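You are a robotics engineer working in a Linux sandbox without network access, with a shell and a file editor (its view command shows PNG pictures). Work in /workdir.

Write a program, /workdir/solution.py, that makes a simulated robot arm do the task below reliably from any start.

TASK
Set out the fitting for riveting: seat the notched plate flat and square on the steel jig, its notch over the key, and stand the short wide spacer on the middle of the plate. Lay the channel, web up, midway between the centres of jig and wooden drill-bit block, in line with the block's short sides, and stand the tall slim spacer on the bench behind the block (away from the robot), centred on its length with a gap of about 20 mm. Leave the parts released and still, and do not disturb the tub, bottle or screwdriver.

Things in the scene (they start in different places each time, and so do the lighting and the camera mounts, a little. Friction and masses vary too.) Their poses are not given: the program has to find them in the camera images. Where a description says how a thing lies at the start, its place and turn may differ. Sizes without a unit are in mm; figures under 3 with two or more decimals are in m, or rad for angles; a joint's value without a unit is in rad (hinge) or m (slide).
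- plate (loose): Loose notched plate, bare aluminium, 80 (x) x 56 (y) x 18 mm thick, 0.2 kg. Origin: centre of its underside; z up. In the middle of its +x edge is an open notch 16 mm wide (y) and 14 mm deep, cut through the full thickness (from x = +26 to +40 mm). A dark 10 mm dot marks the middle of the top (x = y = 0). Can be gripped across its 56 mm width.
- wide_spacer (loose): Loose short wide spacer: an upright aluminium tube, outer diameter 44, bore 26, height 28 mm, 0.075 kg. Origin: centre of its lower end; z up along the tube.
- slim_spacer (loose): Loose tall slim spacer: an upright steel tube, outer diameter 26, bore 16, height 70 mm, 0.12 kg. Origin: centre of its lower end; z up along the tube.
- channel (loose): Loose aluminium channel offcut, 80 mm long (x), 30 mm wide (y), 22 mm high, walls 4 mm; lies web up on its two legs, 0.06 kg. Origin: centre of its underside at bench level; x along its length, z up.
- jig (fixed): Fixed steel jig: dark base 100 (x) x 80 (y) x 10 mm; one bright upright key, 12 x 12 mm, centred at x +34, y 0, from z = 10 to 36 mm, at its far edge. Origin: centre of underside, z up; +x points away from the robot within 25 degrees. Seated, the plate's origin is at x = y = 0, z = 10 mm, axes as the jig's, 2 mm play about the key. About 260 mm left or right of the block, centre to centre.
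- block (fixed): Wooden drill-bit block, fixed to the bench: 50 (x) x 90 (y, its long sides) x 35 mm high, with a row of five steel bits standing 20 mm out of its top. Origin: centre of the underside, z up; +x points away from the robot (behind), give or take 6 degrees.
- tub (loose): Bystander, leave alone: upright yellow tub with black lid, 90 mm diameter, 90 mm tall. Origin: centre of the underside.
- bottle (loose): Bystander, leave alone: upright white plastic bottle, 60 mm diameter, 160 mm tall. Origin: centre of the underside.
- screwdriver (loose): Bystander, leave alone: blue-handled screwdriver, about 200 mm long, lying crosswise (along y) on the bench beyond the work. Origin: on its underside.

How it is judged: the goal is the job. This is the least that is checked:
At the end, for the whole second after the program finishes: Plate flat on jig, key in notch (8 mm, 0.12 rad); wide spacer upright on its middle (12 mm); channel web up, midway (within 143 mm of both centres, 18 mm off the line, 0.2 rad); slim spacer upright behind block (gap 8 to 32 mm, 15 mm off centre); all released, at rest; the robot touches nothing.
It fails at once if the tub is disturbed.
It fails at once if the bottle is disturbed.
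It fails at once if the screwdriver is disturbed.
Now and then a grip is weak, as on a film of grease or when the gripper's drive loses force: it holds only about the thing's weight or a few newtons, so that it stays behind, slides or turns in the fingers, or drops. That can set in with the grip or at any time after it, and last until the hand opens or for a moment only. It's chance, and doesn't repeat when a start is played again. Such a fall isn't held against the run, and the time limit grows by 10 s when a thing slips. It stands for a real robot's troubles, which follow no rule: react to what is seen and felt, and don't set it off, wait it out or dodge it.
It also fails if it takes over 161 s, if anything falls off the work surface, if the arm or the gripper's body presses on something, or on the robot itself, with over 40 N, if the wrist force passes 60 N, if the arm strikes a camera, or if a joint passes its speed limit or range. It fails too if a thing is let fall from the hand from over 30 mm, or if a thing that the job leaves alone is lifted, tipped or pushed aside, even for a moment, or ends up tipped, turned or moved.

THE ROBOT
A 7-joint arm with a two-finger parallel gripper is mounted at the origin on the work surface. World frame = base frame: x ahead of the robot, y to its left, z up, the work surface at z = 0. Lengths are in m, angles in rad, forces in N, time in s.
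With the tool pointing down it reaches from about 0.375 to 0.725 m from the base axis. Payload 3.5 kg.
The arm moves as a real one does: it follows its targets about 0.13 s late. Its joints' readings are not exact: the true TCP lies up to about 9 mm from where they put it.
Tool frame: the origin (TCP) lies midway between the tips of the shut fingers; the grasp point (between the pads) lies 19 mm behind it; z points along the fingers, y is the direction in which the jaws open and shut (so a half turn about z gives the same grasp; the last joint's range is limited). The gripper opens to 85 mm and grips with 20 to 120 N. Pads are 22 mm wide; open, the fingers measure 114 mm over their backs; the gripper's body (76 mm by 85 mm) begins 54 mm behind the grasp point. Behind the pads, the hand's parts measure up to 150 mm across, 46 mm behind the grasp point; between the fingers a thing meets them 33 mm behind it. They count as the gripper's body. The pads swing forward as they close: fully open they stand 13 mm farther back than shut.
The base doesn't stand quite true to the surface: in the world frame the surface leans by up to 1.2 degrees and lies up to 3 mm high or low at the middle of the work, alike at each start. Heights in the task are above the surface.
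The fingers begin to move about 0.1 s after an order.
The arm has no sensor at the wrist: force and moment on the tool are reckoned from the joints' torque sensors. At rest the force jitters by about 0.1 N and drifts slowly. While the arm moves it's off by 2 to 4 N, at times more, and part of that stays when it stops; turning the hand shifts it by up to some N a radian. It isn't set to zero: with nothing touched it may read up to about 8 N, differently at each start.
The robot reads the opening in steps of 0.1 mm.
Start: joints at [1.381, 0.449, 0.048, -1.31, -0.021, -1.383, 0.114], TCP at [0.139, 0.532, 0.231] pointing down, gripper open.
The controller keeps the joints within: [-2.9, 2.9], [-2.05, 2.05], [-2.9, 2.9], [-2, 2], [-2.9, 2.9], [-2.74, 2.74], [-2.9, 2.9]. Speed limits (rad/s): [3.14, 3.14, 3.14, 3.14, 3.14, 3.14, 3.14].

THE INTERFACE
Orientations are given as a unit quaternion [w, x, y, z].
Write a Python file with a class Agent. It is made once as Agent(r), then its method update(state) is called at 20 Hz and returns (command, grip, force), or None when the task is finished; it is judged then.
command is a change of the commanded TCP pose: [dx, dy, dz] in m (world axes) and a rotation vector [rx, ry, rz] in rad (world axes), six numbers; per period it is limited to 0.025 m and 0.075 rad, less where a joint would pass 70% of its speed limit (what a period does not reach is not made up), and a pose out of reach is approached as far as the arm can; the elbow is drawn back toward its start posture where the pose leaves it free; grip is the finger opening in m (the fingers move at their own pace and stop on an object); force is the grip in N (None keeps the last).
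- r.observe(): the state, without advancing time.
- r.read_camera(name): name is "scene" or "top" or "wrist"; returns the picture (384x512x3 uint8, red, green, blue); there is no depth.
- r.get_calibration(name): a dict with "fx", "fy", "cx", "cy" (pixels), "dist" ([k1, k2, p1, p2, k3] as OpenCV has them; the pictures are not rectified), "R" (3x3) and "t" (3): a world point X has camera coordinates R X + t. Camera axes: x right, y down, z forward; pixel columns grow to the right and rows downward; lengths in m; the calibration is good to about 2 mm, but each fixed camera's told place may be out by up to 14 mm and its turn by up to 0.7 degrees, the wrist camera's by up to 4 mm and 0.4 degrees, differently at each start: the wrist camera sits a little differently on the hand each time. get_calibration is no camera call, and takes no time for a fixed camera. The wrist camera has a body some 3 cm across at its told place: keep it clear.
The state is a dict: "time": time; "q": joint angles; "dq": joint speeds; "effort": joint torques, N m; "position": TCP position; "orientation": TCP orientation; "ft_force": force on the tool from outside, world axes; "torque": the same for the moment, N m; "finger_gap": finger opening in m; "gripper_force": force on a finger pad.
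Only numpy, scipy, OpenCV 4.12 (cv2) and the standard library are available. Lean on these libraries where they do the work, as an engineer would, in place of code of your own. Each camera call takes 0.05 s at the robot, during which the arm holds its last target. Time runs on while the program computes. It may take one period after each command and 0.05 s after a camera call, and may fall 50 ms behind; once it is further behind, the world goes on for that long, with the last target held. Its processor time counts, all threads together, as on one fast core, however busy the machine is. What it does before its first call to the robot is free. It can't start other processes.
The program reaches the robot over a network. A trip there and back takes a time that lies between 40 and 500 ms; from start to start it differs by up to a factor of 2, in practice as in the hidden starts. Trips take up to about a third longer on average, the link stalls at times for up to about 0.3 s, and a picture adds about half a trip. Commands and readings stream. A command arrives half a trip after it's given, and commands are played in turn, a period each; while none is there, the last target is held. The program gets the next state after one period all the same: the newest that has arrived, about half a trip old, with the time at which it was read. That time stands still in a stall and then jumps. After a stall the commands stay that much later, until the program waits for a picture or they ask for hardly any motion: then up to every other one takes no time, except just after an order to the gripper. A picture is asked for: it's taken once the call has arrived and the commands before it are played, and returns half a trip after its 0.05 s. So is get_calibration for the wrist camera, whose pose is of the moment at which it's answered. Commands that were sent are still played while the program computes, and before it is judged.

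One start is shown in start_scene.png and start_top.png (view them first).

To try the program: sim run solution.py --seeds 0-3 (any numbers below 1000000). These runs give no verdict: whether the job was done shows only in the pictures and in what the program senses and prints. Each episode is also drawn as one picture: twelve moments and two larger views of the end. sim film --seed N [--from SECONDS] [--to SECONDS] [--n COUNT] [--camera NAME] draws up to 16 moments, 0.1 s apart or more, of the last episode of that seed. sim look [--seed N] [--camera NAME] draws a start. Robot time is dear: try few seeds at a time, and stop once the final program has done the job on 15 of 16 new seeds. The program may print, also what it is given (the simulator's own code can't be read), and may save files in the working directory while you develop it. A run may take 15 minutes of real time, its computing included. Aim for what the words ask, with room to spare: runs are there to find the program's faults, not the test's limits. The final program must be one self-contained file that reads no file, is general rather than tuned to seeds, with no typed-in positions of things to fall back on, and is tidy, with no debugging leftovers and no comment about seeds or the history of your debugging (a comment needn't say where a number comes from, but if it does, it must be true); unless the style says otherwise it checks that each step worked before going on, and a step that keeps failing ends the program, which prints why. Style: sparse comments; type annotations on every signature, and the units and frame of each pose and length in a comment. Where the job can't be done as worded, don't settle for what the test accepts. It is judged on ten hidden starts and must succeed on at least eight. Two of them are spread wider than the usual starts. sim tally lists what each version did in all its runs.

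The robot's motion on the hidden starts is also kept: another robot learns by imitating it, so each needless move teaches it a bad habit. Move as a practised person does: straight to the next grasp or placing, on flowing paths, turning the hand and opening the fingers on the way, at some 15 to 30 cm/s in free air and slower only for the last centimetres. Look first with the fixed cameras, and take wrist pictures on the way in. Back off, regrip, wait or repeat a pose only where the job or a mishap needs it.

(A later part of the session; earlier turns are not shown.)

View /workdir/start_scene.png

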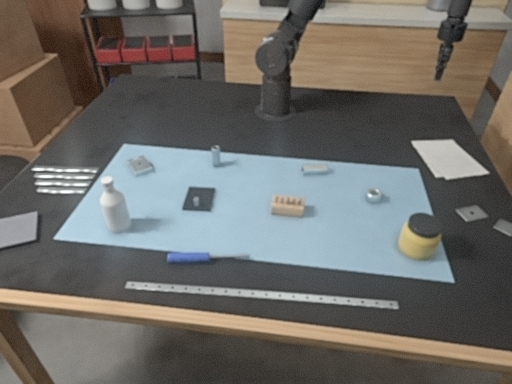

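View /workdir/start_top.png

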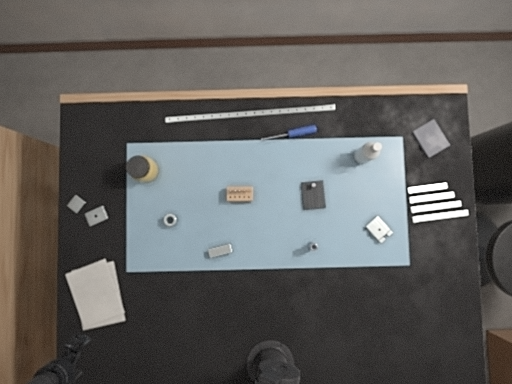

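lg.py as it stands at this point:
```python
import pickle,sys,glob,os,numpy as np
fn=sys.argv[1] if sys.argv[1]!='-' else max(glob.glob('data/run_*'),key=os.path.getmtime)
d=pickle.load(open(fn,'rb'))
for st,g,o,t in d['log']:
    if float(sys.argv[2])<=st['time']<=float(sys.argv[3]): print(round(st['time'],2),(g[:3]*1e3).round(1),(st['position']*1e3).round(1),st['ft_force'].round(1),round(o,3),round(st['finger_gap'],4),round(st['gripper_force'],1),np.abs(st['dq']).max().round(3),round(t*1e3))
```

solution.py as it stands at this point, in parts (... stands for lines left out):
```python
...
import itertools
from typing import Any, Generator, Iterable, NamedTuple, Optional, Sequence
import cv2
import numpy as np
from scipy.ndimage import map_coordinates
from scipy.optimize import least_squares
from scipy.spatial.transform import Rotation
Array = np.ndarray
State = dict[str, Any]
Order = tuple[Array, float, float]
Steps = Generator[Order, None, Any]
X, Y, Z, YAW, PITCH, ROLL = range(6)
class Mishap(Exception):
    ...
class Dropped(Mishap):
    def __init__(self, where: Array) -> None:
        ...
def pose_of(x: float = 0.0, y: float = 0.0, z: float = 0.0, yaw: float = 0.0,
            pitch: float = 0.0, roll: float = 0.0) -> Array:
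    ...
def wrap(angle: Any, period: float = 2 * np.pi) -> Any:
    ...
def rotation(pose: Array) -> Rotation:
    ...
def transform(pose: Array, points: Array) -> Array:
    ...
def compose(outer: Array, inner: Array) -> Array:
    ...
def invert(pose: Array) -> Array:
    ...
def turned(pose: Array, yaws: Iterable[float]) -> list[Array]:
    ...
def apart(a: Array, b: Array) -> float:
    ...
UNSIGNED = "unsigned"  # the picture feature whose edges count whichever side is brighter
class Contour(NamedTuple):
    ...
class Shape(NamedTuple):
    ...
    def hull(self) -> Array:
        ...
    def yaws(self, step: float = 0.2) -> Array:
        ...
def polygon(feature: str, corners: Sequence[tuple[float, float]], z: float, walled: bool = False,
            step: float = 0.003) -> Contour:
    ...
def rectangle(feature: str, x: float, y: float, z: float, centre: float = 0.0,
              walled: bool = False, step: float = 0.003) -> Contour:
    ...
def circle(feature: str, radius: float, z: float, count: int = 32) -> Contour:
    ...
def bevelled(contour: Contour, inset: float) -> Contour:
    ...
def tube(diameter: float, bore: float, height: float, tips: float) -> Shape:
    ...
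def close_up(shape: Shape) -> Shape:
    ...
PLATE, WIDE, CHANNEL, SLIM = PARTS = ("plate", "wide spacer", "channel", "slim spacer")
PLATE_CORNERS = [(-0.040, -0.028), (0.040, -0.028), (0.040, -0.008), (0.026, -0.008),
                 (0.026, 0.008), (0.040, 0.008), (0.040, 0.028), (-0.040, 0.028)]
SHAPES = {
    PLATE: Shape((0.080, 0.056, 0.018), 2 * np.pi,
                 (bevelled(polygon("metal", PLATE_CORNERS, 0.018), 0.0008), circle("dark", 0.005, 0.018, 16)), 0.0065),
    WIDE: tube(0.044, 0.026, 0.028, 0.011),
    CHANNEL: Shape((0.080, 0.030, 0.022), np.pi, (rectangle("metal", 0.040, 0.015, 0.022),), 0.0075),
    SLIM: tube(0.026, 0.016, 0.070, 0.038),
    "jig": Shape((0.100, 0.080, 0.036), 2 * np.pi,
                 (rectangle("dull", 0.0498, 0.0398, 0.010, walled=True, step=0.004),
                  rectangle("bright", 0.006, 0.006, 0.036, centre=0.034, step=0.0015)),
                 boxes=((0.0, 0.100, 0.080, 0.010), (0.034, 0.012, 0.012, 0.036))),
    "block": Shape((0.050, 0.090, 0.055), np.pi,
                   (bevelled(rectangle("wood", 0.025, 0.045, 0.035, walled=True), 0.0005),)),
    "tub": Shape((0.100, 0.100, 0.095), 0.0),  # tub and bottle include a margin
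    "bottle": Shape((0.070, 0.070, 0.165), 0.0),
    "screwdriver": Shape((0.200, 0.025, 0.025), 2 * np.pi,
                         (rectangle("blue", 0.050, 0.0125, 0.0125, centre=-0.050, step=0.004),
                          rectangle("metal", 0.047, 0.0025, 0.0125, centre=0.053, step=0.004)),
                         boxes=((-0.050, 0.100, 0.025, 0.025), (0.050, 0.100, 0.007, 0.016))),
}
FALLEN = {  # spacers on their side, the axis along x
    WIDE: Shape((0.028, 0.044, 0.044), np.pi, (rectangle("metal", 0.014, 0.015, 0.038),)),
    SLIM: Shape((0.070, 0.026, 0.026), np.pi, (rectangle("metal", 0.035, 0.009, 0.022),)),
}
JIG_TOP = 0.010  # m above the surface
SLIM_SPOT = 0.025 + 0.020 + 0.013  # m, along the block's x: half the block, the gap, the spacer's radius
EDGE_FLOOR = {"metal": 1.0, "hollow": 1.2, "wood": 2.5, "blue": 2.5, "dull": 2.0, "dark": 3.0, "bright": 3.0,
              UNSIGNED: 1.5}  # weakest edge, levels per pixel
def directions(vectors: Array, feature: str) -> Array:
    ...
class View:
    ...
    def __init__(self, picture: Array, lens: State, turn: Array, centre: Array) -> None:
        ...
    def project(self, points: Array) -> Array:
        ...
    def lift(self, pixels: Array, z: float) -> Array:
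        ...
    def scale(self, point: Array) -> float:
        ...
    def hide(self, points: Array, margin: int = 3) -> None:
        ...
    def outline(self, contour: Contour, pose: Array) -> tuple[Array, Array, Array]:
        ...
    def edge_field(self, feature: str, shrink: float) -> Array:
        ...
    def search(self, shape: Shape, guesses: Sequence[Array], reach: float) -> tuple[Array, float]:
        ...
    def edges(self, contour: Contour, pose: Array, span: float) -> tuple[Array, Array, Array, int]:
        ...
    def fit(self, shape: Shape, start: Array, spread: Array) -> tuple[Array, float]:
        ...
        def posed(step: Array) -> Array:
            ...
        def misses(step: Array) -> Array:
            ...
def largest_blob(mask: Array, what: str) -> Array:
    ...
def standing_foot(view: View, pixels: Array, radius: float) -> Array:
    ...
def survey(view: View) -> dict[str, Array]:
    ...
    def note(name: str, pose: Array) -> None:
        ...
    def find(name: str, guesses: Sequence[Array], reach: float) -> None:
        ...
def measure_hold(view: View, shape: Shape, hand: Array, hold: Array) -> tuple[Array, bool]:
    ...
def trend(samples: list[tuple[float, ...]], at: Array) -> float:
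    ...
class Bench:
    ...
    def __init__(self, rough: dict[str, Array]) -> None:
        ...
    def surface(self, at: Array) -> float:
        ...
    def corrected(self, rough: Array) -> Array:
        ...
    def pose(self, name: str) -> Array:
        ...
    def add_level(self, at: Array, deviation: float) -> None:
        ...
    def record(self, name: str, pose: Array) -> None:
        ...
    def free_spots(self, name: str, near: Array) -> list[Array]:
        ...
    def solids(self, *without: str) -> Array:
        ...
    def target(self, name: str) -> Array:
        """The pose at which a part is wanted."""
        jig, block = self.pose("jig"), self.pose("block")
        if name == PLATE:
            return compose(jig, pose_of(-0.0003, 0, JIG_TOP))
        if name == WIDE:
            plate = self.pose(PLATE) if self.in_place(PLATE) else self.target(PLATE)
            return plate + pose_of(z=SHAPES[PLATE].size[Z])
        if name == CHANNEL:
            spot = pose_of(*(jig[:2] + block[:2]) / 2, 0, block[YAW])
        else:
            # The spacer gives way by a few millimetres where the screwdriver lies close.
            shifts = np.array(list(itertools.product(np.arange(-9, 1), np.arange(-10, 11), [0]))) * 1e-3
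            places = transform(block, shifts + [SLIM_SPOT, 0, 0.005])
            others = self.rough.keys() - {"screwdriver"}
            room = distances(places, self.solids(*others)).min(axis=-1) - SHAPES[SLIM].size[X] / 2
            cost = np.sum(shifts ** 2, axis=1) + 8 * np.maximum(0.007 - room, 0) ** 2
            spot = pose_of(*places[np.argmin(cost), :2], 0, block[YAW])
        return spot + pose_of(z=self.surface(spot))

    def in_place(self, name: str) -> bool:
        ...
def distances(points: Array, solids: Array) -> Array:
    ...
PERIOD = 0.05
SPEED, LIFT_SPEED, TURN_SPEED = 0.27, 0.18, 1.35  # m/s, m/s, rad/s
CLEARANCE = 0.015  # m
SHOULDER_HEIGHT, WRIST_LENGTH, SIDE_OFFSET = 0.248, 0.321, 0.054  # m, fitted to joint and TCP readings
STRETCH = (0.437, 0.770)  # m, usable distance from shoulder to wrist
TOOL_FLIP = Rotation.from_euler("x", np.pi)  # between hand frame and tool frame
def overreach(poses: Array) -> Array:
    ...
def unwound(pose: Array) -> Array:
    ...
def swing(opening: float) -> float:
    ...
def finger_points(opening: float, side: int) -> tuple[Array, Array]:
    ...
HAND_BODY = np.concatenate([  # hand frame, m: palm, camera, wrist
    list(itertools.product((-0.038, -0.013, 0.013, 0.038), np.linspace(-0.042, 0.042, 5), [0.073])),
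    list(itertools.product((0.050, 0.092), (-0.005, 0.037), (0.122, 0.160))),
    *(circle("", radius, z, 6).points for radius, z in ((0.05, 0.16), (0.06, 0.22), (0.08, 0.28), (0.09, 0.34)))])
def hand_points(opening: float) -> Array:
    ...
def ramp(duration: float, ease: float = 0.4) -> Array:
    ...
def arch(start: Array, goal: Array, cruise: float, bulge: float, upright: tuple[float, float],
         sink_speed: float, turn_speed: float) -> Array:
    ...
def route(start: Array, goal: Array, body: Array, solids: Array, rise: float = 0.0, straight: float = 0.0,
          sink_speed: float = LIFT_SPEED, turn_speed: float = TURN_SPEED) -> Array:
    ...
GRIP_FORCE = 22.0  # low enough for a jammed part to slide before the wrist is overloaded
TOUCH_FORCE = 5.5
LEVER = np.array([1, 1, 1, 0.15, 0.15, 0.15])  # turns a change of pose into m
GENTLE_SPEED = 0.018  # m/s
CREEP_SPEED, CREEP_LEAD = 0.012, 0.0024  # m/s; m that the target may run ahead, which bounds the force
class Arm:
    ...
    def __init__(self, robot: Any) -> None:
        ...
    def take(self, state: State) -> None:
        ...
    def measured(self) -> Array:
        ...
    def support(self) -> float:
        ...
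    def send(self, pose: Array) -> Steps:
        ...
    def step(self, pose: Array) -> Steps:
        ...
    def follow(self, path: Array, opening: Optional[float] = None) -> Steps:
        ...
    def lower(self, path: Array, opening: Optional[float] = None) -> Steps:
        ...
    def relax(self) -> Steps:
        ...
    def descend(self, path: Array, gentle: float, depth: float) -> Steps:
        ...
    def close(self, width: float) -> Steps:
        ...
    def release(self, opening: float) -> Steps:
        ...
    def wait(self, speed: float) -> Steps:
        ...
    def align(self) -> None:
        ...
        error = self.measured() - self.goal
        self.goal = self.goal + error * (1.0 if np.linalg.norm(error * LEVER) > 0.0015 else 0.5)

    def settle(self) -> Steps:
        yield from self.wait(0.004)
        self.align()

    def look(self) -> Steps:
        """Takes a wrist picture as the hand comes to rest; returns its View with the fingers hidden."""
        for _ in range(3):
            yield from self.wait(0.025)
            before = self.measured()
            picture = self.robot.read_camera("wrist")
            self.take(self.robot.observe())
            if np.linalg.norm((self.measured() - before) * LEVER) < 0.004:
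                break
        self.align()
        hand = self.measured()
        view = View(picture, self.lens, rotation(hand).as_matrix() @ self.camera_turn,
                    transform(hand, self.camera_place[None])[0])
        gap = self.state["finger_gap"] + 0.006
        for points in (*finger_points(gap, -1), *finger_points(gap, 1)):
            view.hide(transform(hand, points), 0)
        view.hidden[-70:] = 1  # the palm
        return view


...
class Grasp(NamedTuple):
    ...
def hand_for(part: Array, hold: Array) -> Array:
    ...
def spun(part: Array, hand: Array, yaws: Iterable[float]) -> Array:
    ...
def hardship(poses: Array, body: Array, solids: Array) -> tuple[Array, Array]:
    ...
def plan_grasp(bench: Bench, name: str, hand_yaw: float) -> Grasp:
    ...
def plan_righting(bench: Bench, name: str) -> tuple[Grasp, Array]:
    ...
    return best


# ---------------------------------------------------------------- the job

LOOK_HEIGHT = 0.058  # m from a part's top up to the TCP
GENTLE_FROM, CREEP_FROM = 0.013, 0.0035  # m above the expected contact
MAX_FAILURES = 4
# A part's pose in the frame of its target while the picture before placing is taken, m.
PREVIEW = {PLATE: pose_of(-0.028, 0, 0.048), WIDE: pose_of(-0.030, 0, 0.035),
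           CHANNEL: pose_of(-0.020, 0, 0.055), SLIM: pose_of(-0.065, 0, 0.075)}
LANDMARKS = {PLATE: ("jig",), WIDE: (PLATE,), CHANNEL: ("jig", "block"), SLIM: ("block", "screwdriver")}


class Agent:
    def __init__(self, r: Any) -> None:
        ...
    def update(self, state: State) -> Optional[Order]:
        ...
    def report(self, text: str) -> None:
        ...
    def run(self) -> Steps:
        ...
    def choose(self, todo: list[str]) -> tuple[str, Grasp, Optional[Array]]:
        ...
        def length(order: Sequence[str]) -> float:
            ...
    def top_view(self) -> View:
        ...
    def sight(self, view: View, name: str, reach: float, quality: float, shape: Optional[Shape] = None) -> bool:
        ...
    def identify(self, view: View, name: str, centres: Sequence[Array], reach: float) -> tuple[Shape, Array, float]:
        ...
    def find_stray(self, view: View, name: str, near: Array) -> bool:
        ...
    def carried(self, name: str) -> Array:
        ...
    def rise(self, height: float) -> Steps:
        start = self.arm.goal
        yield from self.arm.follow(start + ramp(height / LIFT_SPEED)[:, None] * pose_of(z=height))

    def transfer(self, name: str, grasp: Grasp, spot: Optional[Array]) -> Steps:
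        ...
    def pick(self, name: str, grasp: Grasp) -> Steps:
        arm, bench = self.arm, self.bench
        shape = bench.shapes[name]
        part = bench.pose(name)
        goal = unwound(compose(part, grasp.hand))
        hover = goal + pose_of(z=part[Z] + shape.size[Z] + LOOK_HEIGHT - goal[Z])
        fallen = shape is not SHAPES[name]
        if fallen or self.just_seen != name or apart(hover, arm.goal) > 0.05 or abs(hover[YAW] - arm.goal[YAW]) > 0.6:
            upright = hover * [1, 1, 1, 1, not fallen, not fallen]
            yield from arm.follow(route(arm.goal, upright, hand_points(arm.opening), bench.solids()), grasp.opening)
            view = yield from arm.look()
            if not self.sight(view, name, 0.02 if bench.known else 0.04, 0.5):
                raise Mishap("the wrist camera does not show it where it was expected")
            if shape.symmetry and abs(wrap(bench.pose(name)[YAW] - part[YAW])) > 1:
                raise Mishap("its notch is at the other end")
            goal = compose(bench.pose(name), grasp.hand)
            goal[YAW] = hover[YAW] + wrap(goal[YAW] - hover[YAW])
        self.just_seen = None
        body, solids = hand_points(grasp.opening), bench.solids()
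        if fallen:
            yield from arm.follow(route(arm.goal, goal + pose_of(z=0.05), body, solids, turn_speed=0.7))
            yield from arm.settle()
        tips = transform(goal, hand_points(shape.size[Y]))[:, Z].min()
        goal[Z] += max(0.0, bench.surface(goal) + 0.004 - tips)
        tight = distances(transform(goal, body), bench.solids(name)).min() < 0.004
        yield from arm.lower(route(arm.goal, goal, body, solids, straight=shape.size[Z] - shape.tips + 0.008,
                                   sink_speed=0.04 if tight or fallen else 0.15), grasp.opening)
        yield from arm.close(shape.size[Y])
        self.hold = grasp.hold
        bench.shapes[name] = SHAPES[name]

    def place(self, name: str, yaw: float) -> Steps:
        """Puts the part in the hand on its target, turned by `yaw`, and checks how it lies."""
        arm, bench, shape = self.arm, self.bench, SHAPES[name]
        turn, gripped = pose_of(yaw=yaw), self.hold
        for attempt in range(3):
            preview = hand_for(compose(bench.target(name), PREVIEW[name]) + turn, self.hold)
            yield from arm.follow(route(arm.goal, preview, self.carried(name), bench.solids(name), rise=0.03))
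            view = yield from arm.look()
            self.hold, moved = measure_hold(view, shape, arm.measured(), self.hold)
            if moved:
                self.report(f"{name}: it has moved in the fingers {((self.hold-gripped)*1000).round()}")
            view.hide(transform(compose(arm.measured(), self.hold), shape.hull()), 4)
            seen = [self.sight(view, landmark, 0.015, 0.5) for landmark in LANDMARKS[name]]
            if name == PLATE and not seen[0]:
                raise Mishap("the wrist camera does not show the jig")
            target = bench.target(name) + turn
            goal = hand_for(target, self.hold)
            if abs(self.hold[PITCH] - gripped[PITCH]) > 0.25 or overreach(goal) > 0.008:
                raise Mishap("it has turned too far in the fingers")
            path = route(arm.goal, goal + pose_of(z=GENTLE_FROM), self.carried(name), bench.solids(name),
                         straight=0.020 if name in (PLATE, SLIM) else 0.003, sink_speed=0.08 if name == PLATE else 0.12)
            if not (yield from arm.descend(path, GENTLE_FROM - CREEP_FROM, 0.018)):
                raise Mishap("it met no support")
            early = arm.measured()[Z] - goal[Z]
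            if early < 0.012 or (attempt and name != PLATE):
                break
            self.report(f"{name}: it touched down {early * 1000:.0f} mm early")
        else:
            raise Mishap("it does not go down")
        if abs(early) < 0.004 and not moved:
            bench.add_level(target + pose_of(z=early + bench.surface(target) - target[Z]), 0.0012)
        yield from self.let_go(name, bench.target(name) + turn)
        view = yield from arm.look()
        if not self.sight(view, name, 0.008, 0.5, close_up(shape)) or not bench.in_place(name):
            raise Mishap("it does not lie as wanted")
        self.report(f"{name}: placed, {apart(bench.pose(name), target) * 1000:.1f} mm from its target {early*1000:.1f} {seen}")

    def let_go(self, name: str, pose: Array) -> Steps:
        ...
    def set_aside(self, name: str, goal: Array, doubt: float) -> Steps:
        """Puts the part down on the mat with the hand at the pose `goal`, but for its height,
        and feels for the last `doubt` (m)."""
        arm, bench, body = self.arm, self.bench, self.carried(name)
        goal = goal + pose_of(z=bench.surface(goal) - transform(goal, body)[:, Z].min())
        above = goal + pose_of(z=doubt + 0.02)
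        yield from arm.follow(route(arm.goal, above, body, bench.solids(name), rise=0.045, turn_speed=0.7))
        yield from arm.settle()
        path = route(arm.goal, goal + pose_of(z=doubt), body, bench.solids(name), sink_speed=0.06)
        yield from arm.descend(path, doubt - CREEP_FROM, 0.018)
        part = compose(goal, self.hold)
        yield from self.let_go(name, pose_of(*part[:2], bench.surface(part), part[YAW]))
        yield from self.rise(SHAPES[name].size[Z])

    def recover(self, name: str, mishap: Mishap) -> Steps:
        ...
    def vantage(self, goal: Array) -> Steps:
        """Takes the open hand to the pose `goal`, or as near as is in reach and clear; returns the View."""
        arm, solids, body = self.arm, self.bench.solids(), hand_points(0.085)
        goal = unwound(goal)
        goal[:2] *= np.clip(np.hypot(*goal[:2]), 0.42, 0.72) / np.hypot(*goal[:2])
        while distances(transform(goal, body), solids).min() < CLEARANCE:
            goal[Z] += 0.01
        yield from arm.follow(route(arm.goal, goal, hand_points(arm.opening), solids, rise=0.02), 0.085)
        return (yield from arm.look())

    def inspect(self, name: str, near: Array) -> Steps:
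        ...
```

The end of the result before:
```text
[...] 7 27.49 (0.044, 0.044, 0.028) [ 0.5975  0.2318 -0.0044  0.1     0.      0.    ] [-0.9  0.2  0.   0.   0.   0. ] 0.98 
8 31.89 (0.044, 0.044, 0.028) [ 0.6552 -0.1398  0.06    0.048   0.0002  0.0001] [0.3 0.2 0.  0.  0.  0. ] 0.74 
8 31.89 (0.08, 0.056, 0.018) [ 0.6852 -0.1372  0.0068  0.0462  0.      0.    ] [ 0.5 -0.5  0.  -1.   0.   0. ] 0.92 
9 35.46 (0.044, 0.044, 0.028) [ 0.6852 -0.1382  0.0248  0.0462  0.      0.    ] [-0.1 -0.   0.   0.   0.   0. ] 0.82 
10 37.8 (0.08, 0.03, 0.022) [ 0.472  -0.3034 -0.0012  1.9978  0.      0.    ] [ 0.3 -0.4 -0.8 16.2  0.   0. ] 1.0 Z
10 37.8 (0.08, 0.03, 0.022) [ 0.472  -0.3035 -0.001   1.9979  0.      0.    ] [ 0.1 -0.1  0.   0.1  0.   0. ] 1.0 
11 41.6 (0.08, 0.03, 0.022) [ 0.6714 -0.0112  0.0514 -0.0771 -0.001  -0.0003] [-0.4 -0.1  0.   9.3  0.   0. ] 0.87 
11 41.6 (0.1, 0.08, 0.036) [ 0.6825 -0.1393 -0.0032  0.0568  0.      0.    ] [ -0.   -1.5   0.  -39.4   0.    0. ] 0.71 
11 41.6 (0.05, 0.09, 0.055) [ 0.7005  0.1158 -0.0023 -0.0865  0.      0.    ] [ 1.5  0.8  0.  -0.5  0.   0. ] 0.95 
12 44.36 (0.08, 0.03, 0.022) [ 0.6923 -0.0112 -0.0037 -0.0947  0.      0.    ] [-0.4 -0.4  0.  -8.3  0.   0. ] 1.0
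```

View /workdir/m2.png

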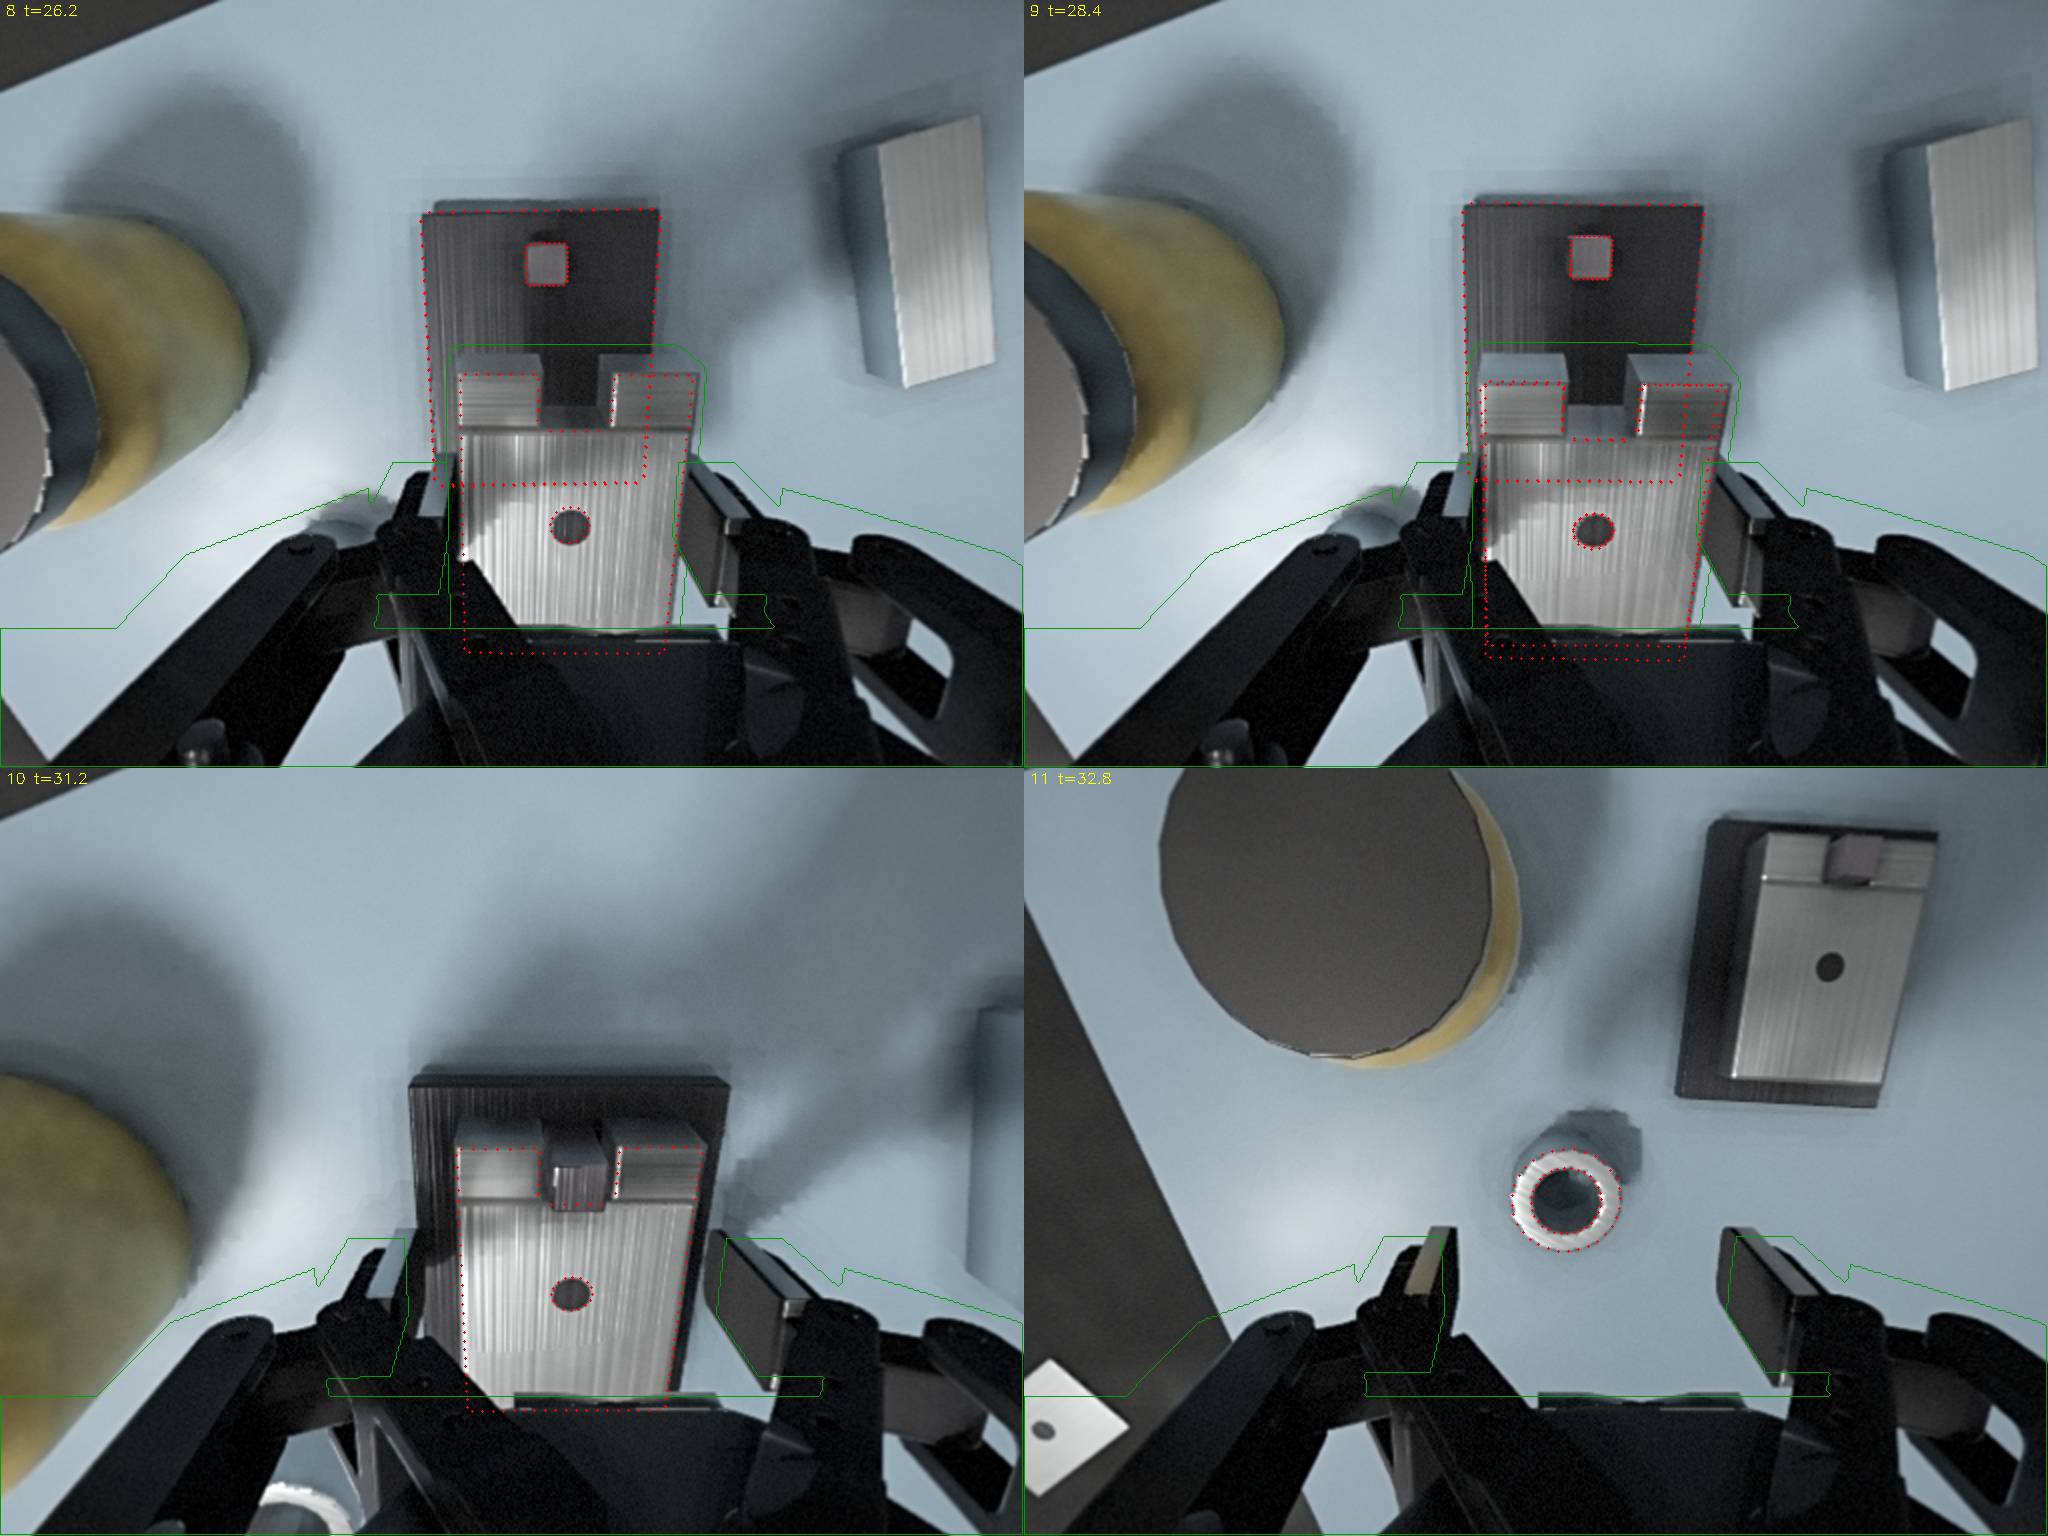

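```bash
cd /workdir; python3 lg.py data/run_9217122543.pkl 9.0 14.6 | awk 'NR%2==0';echo; python3 lg.py data/run_9217122543.pkl 28.2 29.4;echo;  python3 lg.py data/run_9217122543.pkl 32.6 35.5 | awk 'NR%2==0'
```

```text
9.18 [ 657.6 -141.    56.8] [ 655.  -141.3   56.8] [ 4.9 -2.5 -6.2] 0.0 0.0554 24.4 0.007 0
9.28 [ 664.  -140.1   56.8] [ 655.  -141.2   56.7] [ 4.8 -2.5 -5.4] 0.0 0.0554 24.4 0.01 0
9.38 [ 672.4 -138.8   56.3] [ 655.1 -141.2   56.7] [ 5.6 -2.  -6.7] 0.0 0.0554 24.4 0.054 0
9.45 [ 680.2 -137.7   53.5] [ 655.2 -141.1   56.7] [ 4.5 -2.5 -6.8] 0.0 0.0554 24.4 0.136 0
9.58 [ 684.5 -137.1   47.7] [ 661.9 -140.    56.7] [ 4.5 -2.1 -5.5] 0.0 0.0554 24.4 0.313 0
9.68 [ 685.4 -136.9   40.6] [ 668.1 -138.2   56.3] [ 5.5 -3.6 -5.9] 0.0 0.0554 24.4 0.247 0
9.78 [ 685.4 -136.9   33.3] [ 672.7 -137.4   55.6] [ 3.2 -3.  -6.3] 0.0 0.0554 24.4 0.337 0
9.88 [ 685.4 -136.9   26.6] [ 680.3 -136.4   51.8] [ 4.6 -3.2 -6.1] 0.0 0.0554 24.4 0.229 2
9.98 [ 685.4 -136.9   22.2] [ 684.6 -134.3   45.7] [ 5.8 -2.5 -7.2] 0.0 0.0554 24.4 0.124 0
10.08 [ 685.4 -136.9   19.9] [ 685.7 -133.6   38.9] [ 5.7  0.1 -6.4] 0.0 0.0554 24.4 0.115 0
10.18 [ 685.4 -136.9   18. ] [ 687.  -134.1   32.9] [ 6.1 -2.2 -5.9] 0.0 0.0554 24.6 0.121 0
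10.28 [ 685.4 -136.9   30.7] [ 686.6 -135.6   28.7] [ 6.4 -2.5 -5.5] 0.0 0.0554 24.7 0.132 0
10.38 [ 685.4 -136.9   29.5] [ 685.3 -137.    22.5] [ 5.  -1.  -7.8] 0.0 0.0554 24.6 0.065 0
10.48 [ 685.4 -136.9   28.3] [ 684.4 -139.3   19.6] [ 5.6 -0.7 -7.2] 0.0 0.0554 24.6 0.086 0
10.58 [ 685.4 -136.9   27.1] [ 683.2 -137.6   21.5] [ 5.8 -0.9 -7.4] 0.0 0.0554 24.6 0.17 0
10.68 [ 685.4 -136.9   25.9] [ 683.6 -136.2   26.1] [ 6.6 -3.3 -6.8] 0.0 0.0554 24.6 0.051 0
10.78 [ 685.4 -136.9   24.7] [ 683.9 -136.4   26.9] [ 5.1 -1.1 -5.8] 0.0 0.0554 24.6 0.047 0
10.88 [ 685.4 -136.9   24.6] [ 683.8 -137.    27.2] [ 4.9 -0.8 -5.3] 0.0 0.0554 24.6 0.049 0
10.98 [ 685.4 -136.9   24.6] [ 684.6 -136.8   27.4] [ 6.2 -1.6 -7.9] 0.0 0.0554 24.6 0.043 0
11.08 [ 685.4 -136.9   24.6] [ 685.3 -136.8   27.4] [ 5.2 -2.1 -8.1] 0.0 0.0554 24.6 0.044 0
11.18 [ 685.4 -136.9   23.8] [ 685.3 -136.7   26.2] [ 5.  -2.3 -8.6] 0.0 0.0554 24.6 0.042 0
11.28 [ 685.4 -136.9   23. ] [ 685.2 -136.6   25.4] [ 3.9 -2.3 -8.4] 0.0 0.0554 24.6 0.041 0
11.38 [ 685.4 -136.9   22.6] [ 685.2 -136.6   25. ] [ 3.7 -2.1 -7.8] 0.0 0.0554 24.6 0.037 0
11.47 [ 685.4 -136.9   22.2] [ 685.2 -136.6   24.6] [ 4.6 -1.7 -8.5] 0.0 0.0554 24.6 0.039 0
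11.57 [ 685.4 -136.9   21.3] [ 685.1 -136.6   23.7] [ 6.  -1.1 -7.5] 0.0 0.0554 24.6 0.035 0
11.68 [ 685.4 -136.9   20.4] [ 685.1 -136.6   22.8] [ 5.7 -1.6 -6.6] 0.0 0.0554 24.6 0.035 0
11.78 [ 685.4 -136.9   20. ] [ 685.1 -136.6   22.4] [ 6.8 -1.9 -7. ] 0.0 0.0554 24.6 0.032 1
11.88 [ 685.4 -136.9   19.4] [ 685.1 -136.6   21.8] [ 7.1 -2.2 -7. ] 0.0 0.0554 24.6 0.033 0
11.97 [ 685.4 -136.9   18.6] [ 685.1 -136.6   21. ] [ 6.9 -2.  -7.6] 0.0 0.0554 24.6 0.032 0
12.08 [ 685.4 -136.9   17.7] [ 685.1 -136.6   20.1] [ 6.2 -2.  -7.1] 0.0 0.0554 24.6 0.031 0
12.18 [ 685.4 -136.9   17.3] [ 685.1 -136.6   19.7] [ 6.  -2.  -8.1] 0.0 0.0554 24.6 0.027 0
12.28 [ 685.4 -136.9   16.6] [ 685.1 -136.6   19. ] [ 4.7 -1.2 -6.9] 0.0 0.0554 24.6 0.026 0
12.38 [ 685.4 -136.9   15.8] [ 685.1 -136.6   18.2] [ 4.1 -1.6 -5.5] 0.0 0.0554 24.6 0.029 0
12.48 [ 685.4 -136.9   15.1] [ 685.1 -136.6   17.5] [ 6.7 -1.4 -6.5] 0.0 0.0554 24.6 0.025 1
12.58 [ 685.4 -136.9   14.6] [ 685.1 -136.6   17. ] [ 7.1 -0.8 -6.6] 0.0 0.0554 24.6 0.023 0
12.68 [ 685.4 -136.9   13.8] [ 685.1 -136.6   16.2] [ 6.  -1.7 -7. ] 0.0 0.0554 24.6 0.024 0
12.78 [ 685.4 -136.9   13. ] [ 685.1 -136.6   15.4] [ 7.3 -0.2 -6.6] 0.0 0.0554 24.6 0.022 0
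12.88 [ 685.4 -136.9   12.5] [ 685.1 -136.6   14.9] [ 6.7 -1.8 -6.4] 0.0 0.0554 24.6 0.021 0
12.98 [ 685.4 -136.9   11.8] [ 685.1 -136.6   14.2] [ 6.8 -2.7 -6.4] 0.0 0.0554 24.6 0.02 0
13.08 [ 685.4 -136.9   11.1] [ 685.1 -136.6   13.5] [ 7.2 -1.5 -5.3] 0.0 0.0554 24.6 0.019 0
13.18 [ 685.4 -136.9   10.3] [ 685.1 -136.6   12.7] [ 5.9 -1.6 -6. ] 0.0 0.0554 24.6 0.017 0
13.28 [ 685.4 -136.9    9.8] [ 685.1 -136.6   12.2] [ 5.4 -3.5 -7.2] 0.0 0.0554 24.6 0.016 0
13.38 [ 685.4 -136.9    9.1] [ 685.1 -136.6   11.5] [ 4.4 -2.4 -6.7] 0.0 0.0554 24.6 0.016 0
13.48 [ 685.4 -136.9    8.3] [ 685.1 -136.6   10.7] [ 3.3 -1.2 -6.6] 0.0 0.0554 24.6 0.016 0
13.57 [ 685.4 -136.9    7.7] [ 685.1 -136.6   10.1] [ 4.7 -1.8 -6.6] 0.0 0.0554 24.6 0.016 0
13.68 [ 685.4 -136.9    7.1] [ 685.1 -136.6    9.5] [ 4.9 -2.6 -5.3] 0.0 0.0554 24.8 0.013 0
13.78 [ 685.4 -136.9    6.9] [ 685.3 -136.7    9.3] [ 5.6 -1.6 -2.7] 0.0 0.0554 25.1 0.015 0
13.88 [ 685.4 -136.9    9.4] [ 685.4 -136.7    9. ] [ 4.3 -0.   2.1] 0.076 0.0554 25.6 0.01 1
13.98 [ 685.4 -136.9    9.4] [ 685.7 -136.7    8.6] [ 3.3 -0.2  3.1] 0.076 0.0554 25.6 0.015 0
14.08 [ 685.4 -136.9    9.4] [ 685.8 -136.8    8.3] [ 4.1 -0.1  2.7] 0.076 0.0554 25.7 0.013 0
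14.18 [ 685.4 -136.9    9.4] [ 686.  -136.7    8.4] [ 4.3 -1.3  0.6] 0.076 0.0554 25.4 0.046 0

28.24 [597.5 231.8   4.1] [597.7 232.   40. ] [ 5.7 -0.2 -5.9] 0.07 0.0699 0.0 0.284 0
28.29 [597.5 231.8   3.3] [597.5 232.1  32.5] [ 6.3  0.2 -4.2] 0.07 0.0699 0.0 0.277 0
28.34 [597.5 231.8   3.1] [597.3 232.2  25.2] [ 7.4 -1.  -5.1] 0.07 0.0699 0.0 0.258 0
28.39 [597.5 231.8   3.1] [597.2 232.2  18.5] [ 6.5 -0.6 -5.1] 0.0 0.0699 0.0 0.226 0
28.42 [597.5 231.8   3.1] [597.1 232.1  15.6] [ 4.7 -1.5 -5.1] 0.0 0.0699 0.0 0.203 0
28.42 [597.5 231.8   3.1] [597.1 232.1  15.6] [ 4.7 -1.5 -5.1] 0.0 0.0699 0.0 0.203 0
28.42 [597.5 231.8   3.1] [597.1 232.1  15.6] [ 4.7 -1.5 -5.1] 0.0 0.0699 0.0 0.203 0
28.42 [597.5 231.8   3.1] [597.1 232.1  15.6] [ 4.7 -1.5 -5.1] 0.0 0.0699 0.0 0.203 0
28.42 [597.5 231.8   3.1] [597.1 232.1  15.6] [ 4.7 -1.5 -5.1] 0.0 0.0699 0.0 0.203 0
28.69 [597.5 231.8   3.1] [597.5 232.    3.4] [ 7.1  0.5 -4.6] 0.0 0.0699 0.0 0.013 0
28.74 [597.5 231.8   3.1] [597.6 232.    3.3] [ 7.   0.7 -4.3] 0.0 0.0699 0.0 0.004 0
28.79 [597.5 231.8   3.1] [597.6 232.    3.3] [ 6.9  0.8 -4.1] 0.0 0.0699 0.0 0.002 0
28.84 [597.5 231.8   3.1] [597.6 232.    3.3] [ 6.6  1.2 -4.5] 0.0 0.0699 0.0 0.003 0
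28.89 [597.5 231.8   3.1] [597.6 231.9   3.2] [ 6.5  0.5 -4.3] 0.0 0.0666 0.0 0.002 0
28.94 [597.5 231.8   3.1] [597.6 231.9   3.2] [ 6.7  0.3 -3.7] 0.0 0.0594 0.0 0.004 0
28.99 [597.5 231.8   3.1] [597.6 231.9   3.2] [ 6.5  0.1 -4.1] 0.0 0.052 0.0 0.004 0
29.03 [597.5 231.8   3.1] [597.6 231.9   3.1] [ 6.3  0.1 -4. ] 0.0 0.0458 0.0 0.003 0
29.09 [597.5 231.8   3.3] [597.7 231.9   3.3] [ 5.9 -0.6  6.8] 0.0 0.0431 23.5 0.008 4
29.14 [597.5 231.8   4.2] [597.7 231.9   3.3] [ 5.7 -1.2  2.1] 0.0 0.0431 23.1 0.004 0
29.19 [597.6 231.6   6.5] [597.7 231.9   3.3] [ 5.7 -1.3  2. ] 0.0 0.0431 23.1 0.005 0
29.24 [597.7 230.7  10.5] [597.7 231.9   3.3] [ 5.7 -1.2  2.2] 0.0 0.0431 23.1 0.004 0
29.28 [598.1 228.5  16.3] [597.7 231.9   3.3] [ 5.8 -1.2  1.9] 0.0 0.0431 23.1 0.004 0
29.34 [598.7 224.2  23.4] [597.7 231.9   3.3] [ 5.7 -1.1  2. ] 0.0 0.0431 23.1 0.003 0
29.39 [599.7 217.6  31.2] [597.7 231.9   3.3] [ 5.6 -1.1  1.6] 0.0 0.0431 23.1 0.004 0

32.67 [ 684.9 -136.4   44.6] [ 677.9 -137.8   62.8] [ 5.5 -1.8 -5.3] 0.0 0.0424 19.5 0.265 0
32.77 [ 684.9 -136.4   42.7] [ 683.5 -137.6   55.7] [ 5.6 -2.7 -3.8] 0.0 0.0424 19.5 0.153 0
32.87 [ 684.9 -136.4   40.9] [ 684.2 -137.4   48.9] [ 3.9 -1.8 -5.4] 0.0 0.0424 19.5 0.074 0
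32.96 [ 684.9 -136.4   39.1] [ 685.3 -137.5   46. ] [ 5.9 -2.5 -4.5] 0.0 0.0424 19.5 0.051 0
33.07 [ 684.9 -136.4   37.3] [ 686.1 -137.5   44.2] [ 5.4 -1.3 -3.4] 0.0 0.0424 19.5 0.039 0
33.16 [ 684.9 -136.4   35.9] [ 685.8 -137.2   42.2] [ 6.8 -1.  -4.9] 0.0 0.0424 19.5 0.033 0
33.26 [ 684.9 -136.4   34.7] [ 685.5 -136.8   40. ] [ 6.  -1.9 -5.4] 0.0 0.0424 19.5 0.032 0
33.37 [ 684.9 -136.4   33.5] [ 685.2 -136.6   37.9] [ 7.2 -0.9 -4.3] 0.0 0.0424 19.5 0.035 0
33.47 [ 684.9 -136.4   33.5] [ 685.1 -136.4   36.2] [ 4.9 -1.3 -5.5] 0.0 0.0424 19.5 0.028 0
33.57 [ 684.9 -136.4   32.6] [ 685.1 -136.3   34.9] [ 5.4 -1.7 -5.9] 0.0 0.0424 19.5 0.023 0
33.67 [ 684.9 -136.4   31.4] [ 685.  -136.1   33.8] [ 6. -2. -6.] 0.0 0.0424 19.5 0.011 0
33.77 [ 684.9 -136.4   31. ] [ 685.  -136.    33.4] [ 6.  -1.2 -5.5] 0.0 0.0424 19.5 0.008 0
33.87 [ 684.9 -136.4   30.3] [ 685.1 -135.8   32.7] [ 5.  -2.1 -3.3] 0.0 0.0424 19.5 0.021 1
33.97 [ 684.9 -136.4   29.4] [ 685.  -135.8   31.8] [ 5.1 -2.6 -2.6] 0.0 0.0424 18.9 0.006 0
34.07 [ 684.9 -136.4   29. ] [ 685.  -135.8   31.4] [ 5.3 -1.8 -2.5] 0.0 0.0424 19.2 0.011 0
34.17 [ 684.9 -136.4   28.3] [ 685.  -135.8   30.7] [ 5.7 -1.2 -1.6] 0.0 0.0424 19.7 0.017 0
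34.27 [ 684.9 -136.4   27.4] [ 685.  -135.8   29.8] [ 6.2 -1.4 -2.1] 0.0 0.0424 20.0 0.014 0
34.37 [ 684.9 -136.4   26.7] [ 684.9 -135.8   29.1] [ 7.9 -2.2 -2.7] 0.0 0.0424 19.5 0.011 0
34.47 [ 684.9 -136.4   26. ] [ 684.9 -135.8   28.4] [ 6.4 -2.3 -1.6] 0.0 0.0424 19.5 0.015 1
34.57 [ 684.9 -136.4   25.2] [ 684.9 -135.8   27.6] [ 5.6 -1.7 -0.3] 0.0 0.0424 19.5 0.013 0
34.67 [ 684.9 -136.4   24.4] [ 684.8 -135.8   26.8] [6.1 0.3 0.2] 0.0 0.0424 19.5 0.009 0
34.77 [ 684.9 -136.4   23.7] [ 684.8 -135.8   26.1] [ 5.9 -1.4 -1.4] 0.0 0.0424 19.5 0.014 0
34.86 [ 684.9 -136.4   26.1] [ 684.8 -135.8   25.8] [ 6.2 -1.7  2.2] 0.064 0.0424 22.3 0.008 0
34.97 [ 684.9 -136.4   26.1] [ 684.8 -135.8   25.7] [ 5.5 -0.9  6.4] 0.064 0.0424 22.8 0.006 0
35.07 [ 684.9 -136.4   26.1] [ 684.9 -135.9   25.7] [ 4.3 -0.3  7.7] 0.064 0.0424 23.0 0.003 0
35.17 [ 684.2 -138.    25.2] [ 685.  -135.8   25.2] [ 5.  -1.5 -4.7] 0.064 0.0459 0.0 0.043 46
```

```bash
cd /workdir; python3 - <<'E'
exec(open('ed.py').read())
rep('''    def look(self) -> Steps:
        """Takes a wrist picture as the hand comes to rest; returns its View with the fingers hidden."""
        for _ in range(3):
            yield from self.wait(0.025)
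''','''    def home_in(self) -> Steps:
        """Holds until the hand is within a millimetre of its target sideways, as sticking joints make it wander."""
        target = self.goal
        for _ in range(3):
            deadline = self.state["time"] + 1.1
            while self.state["time"] < deadline:
                if apart(self.measured(), target) < 0.001 and self.speed < 0.015:
                    return
                yield from self.step(target)
            self.align()

    def look(self, speed: float = 0.025) -> Steps:
        """Takes a wrist picture once the hand is slower than `speed` (m/s).
        Returns its View, with the fingers hidden, and the hand's pose at that moment."""
        for _ in range(3):
            yield from self.wait(speed)
''')
rep('''        hand = self.measured()
        view''','''        hand = 0.25 * before + 0.75 * self.measured()  # the picture was taken between the two readings
        view''')
rep('''  # the palm
        return view''','''  # the palm
        return view, hand''')
rep('''            view = yield from arm.look()
            if not self.sight(view, name, 0.02 if''','''            view, _ = yield from arm.look()
            if not self.sight(view, name, 0.02 if''')
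rep('''            view = yield from arm.look()
            self.hold, moved = measure_hold(view, shape, arm.measured(), self.hold)''','''            view, hand = yield from arm.look(0.012 if name == PLATE else 0.025)
            self.hold, moved = measure_hold(view, shape, hand, self.hold)''')
rep("compose(arm.measured(), self.hold)","compose(hand, self.hold)")
rep('''        view = yield from arm.look()
        if not self.sight(view, name, 0.008''','''        view, _ = yield from arm.look()
        if not self.sight(view, name, 0.008''')
rep("        return (yield from arm.look())","        return (yield from arm.look())[0]")
rep('''            path = route(arm.goal, goal + pose_of(z=GENTLE_FROM), self.carried(name), bench.solids(name),
                         straight=0.020 if name in (PLATE, SLIM) else 0.003, sink_speed=0.08 if name == PLATE else 0.12)
            if not (yield from arm.descend(path, GENTLE_FROM - CREEP_FROM, 0.018)):
                raise Mishap("it met no support")
''','''            body, solids = self.carried(name), bench.solids(name)
            if name == PLATE:
                yield from arm.follow(route(arm.goal, goal + pose_of(z=OVER_KEY), body, solids))
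                yield from arm.home_in()
                path = line(arm.goal, goal + pose_of(z=GENTLE_FROM), 0.05)
            else:
                path = route(arm.goal, goal + pose_of(z=GENTLE_FROM), body, solids,
                             straight=0.020 if name == SLIM else 0.003, sink_speed=0.12)
            felt = yield from arm.descend(path, GENTLE_FROM - CREEP_FROM, CREEP_FROM + 0.007)
''')
rep("if abs(early) < 0.004 and not moved:","if felt and abs(early) < 0.003 and not moved:")
rep("doubt - CREEP_FROM, 0.018)","doubt - CREEP_FROM, CREEP_FROM + 0.007)")
rep('''MAX_FAILURES = 4''','''OVER_KEY = 0.0305  # m above its seat at which the plate is lined up with the key
MAX_FAILURES = 4''')
rep("pose_of(-0.028, 0, 0.048)","pose_of(-0.022, 0, 0.042)")
rep("pose_of(-0.0003, 0, JIG_TOP)","pose_of(-0.0005, 0, JIG_TOP)")
rep('''def arch(''','''def line(start: Array, goal: Array, speed: float) -> Array:
    """Hand poses, one per period, along a straight line at up to `speed` (m/s)."""
    return start + ramp(np.linalg.norm(goal[:3] - start[:3]) / speed, 0.3)[:, None] * (goal - start)


def arch(''')
rep('''        start = self.arm.goal
        yield from self.arm.follow(start + ramp(height / LIFT_SPEED)[:, None] * pose_of(z=height))''','''        yield from self.arm.follow(line(self.arm.goal, self.arm.goal + pose_of(z=height), LIFT_SPEED))''')
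save()
E
cat > f_drop.py <<'E'
# dev only: let go of each named part once, a given number of ticks after gripping
_PLAN=dict(PLAN)
def _fault(s,o):
    a=s.arm
    if not hasattr(s,'k'): s.k=0;s.open=0;s.done=set()
    s.k=s.k+1 if a.held_gap is not None else 0
    if a.held_gap is not None:
        n=min(PARTS,key=lambda n:abs(SHAPES[n].size[1]-a.held_gap))
        if n in _PLAN and n not in s.done and s.k==_PLAN[n]:
            s.done.add(n);s.open=4;s.w=a.held_gap+.004;print('FAULT',n,a.state['time'],a.goal[:3].round(3))
    if s.open:
        s.open-=1;return o[0],s.w,o[2]
    return o
Agent.fault=_fault
E
sed 's/dict(PLAN)/{SLIM:26,CHANNEL:24,WIDE:24,PLATE:36}/' f_drop.py > f1.py; python3 mkdev.py safe f1.py; sim run dev.py --seeds 8-9
```

```text
seed 8: ran (90.28 s, 4.26 s of it while the program computed)
  peaks (forces smoothed over 0.04 s; joint_speed as a share of its limit): {'wrist_N': 29.71, 'joint_speed': 0.45}
  printed:
    data/run_9217264514.pkl
    FAULT plate 7.425 [ 0.68  -0.075  0.053]
       7.8 s  plate: it has moved in the fingers [-1.  1. -9. -3. 29.  0.]
       8.7 s  plate: it slipped out of the fingers
      16.2 s  plate: placed, 0.5 mm from its target 1.1 [True]
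    FAULT wide spacer 20.7833 [ 0.668 -0.072  0.067]
      21.5 s  wide spacer: it has moved in the fingers [   5.    1.  -23.   -0. -161.    0.]
      22.3 s  wide spacer: it slipped out of the fingers
      28.7 s  wide spacer: placed, 0.3 mm from its target 0.3 [True]
    FAULT channel 34.175 [ 0.523 -0.23   0.059]
      34.9 s  channel: it slipped out of the fingers
      41.9 s  channel: it has moved in the fingers [   6.    1.   -4.   34. -174.    0.]
      44.7 s  channel: placed, 0.9 mm from its target -0.8 [True, True]
    FAULT slim spacer 49.575 [0.671 0.187 0.11 ]
      50.0 s  slim spacer: it has moved in the fingers [-3.  1. -8. -0. 20. -0.]
      51.6 s  slim spacer: it slipped out of the fingers
      59.0 s  slim spacer: the cameras do not find it
      64.1 s  slim spacer: the wrist camera does not show it where it was expected
      88.2 s  slim spacer: placed, 1.1 mm from its target -0.8 [True, False]
      88.2 s  all four parts are in place
seed 9: ran (63.47 s, 2.12 s of it while the program computed)
  peaks (forces smoothed over 0.04 s; joint_speed as a share of its limit): {'wrist_N': 20.2, 'joint_speed': 0.69}
  printed:
    data/run_9217264733.pkl
    FAULT channel 5.9917 [0.614 0.124 0.057]
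       6.7 s  channel: it slipped out of the fingers
    FAULT slim spacer 12.3917 [ 0.684 -0.102  0.108]
      12.9 s  slim spacer: it has moved in the fingers [  3.   2. -35.   0.  15.   0.]
      13.7 s  slim spacer: it slipped out of the fingers
      28.8 s  slim spacer: the fingers closed to 15 mm
      39.7 s  slim spacer: the fingers closed to 16 mm
      50.4 s  slim spacer: the fingers closed to 19 mm
      61.4 s  slim spacer: the fingers closed to 15 mm
      61.4 s  giving up: the slim spacer has failed 5 times
seed 8 drawn, picture: /workdir/pics/film_26_8.png
seed 9 drawn, picture: /workdir/pics/film_26_9.png
2 run
```

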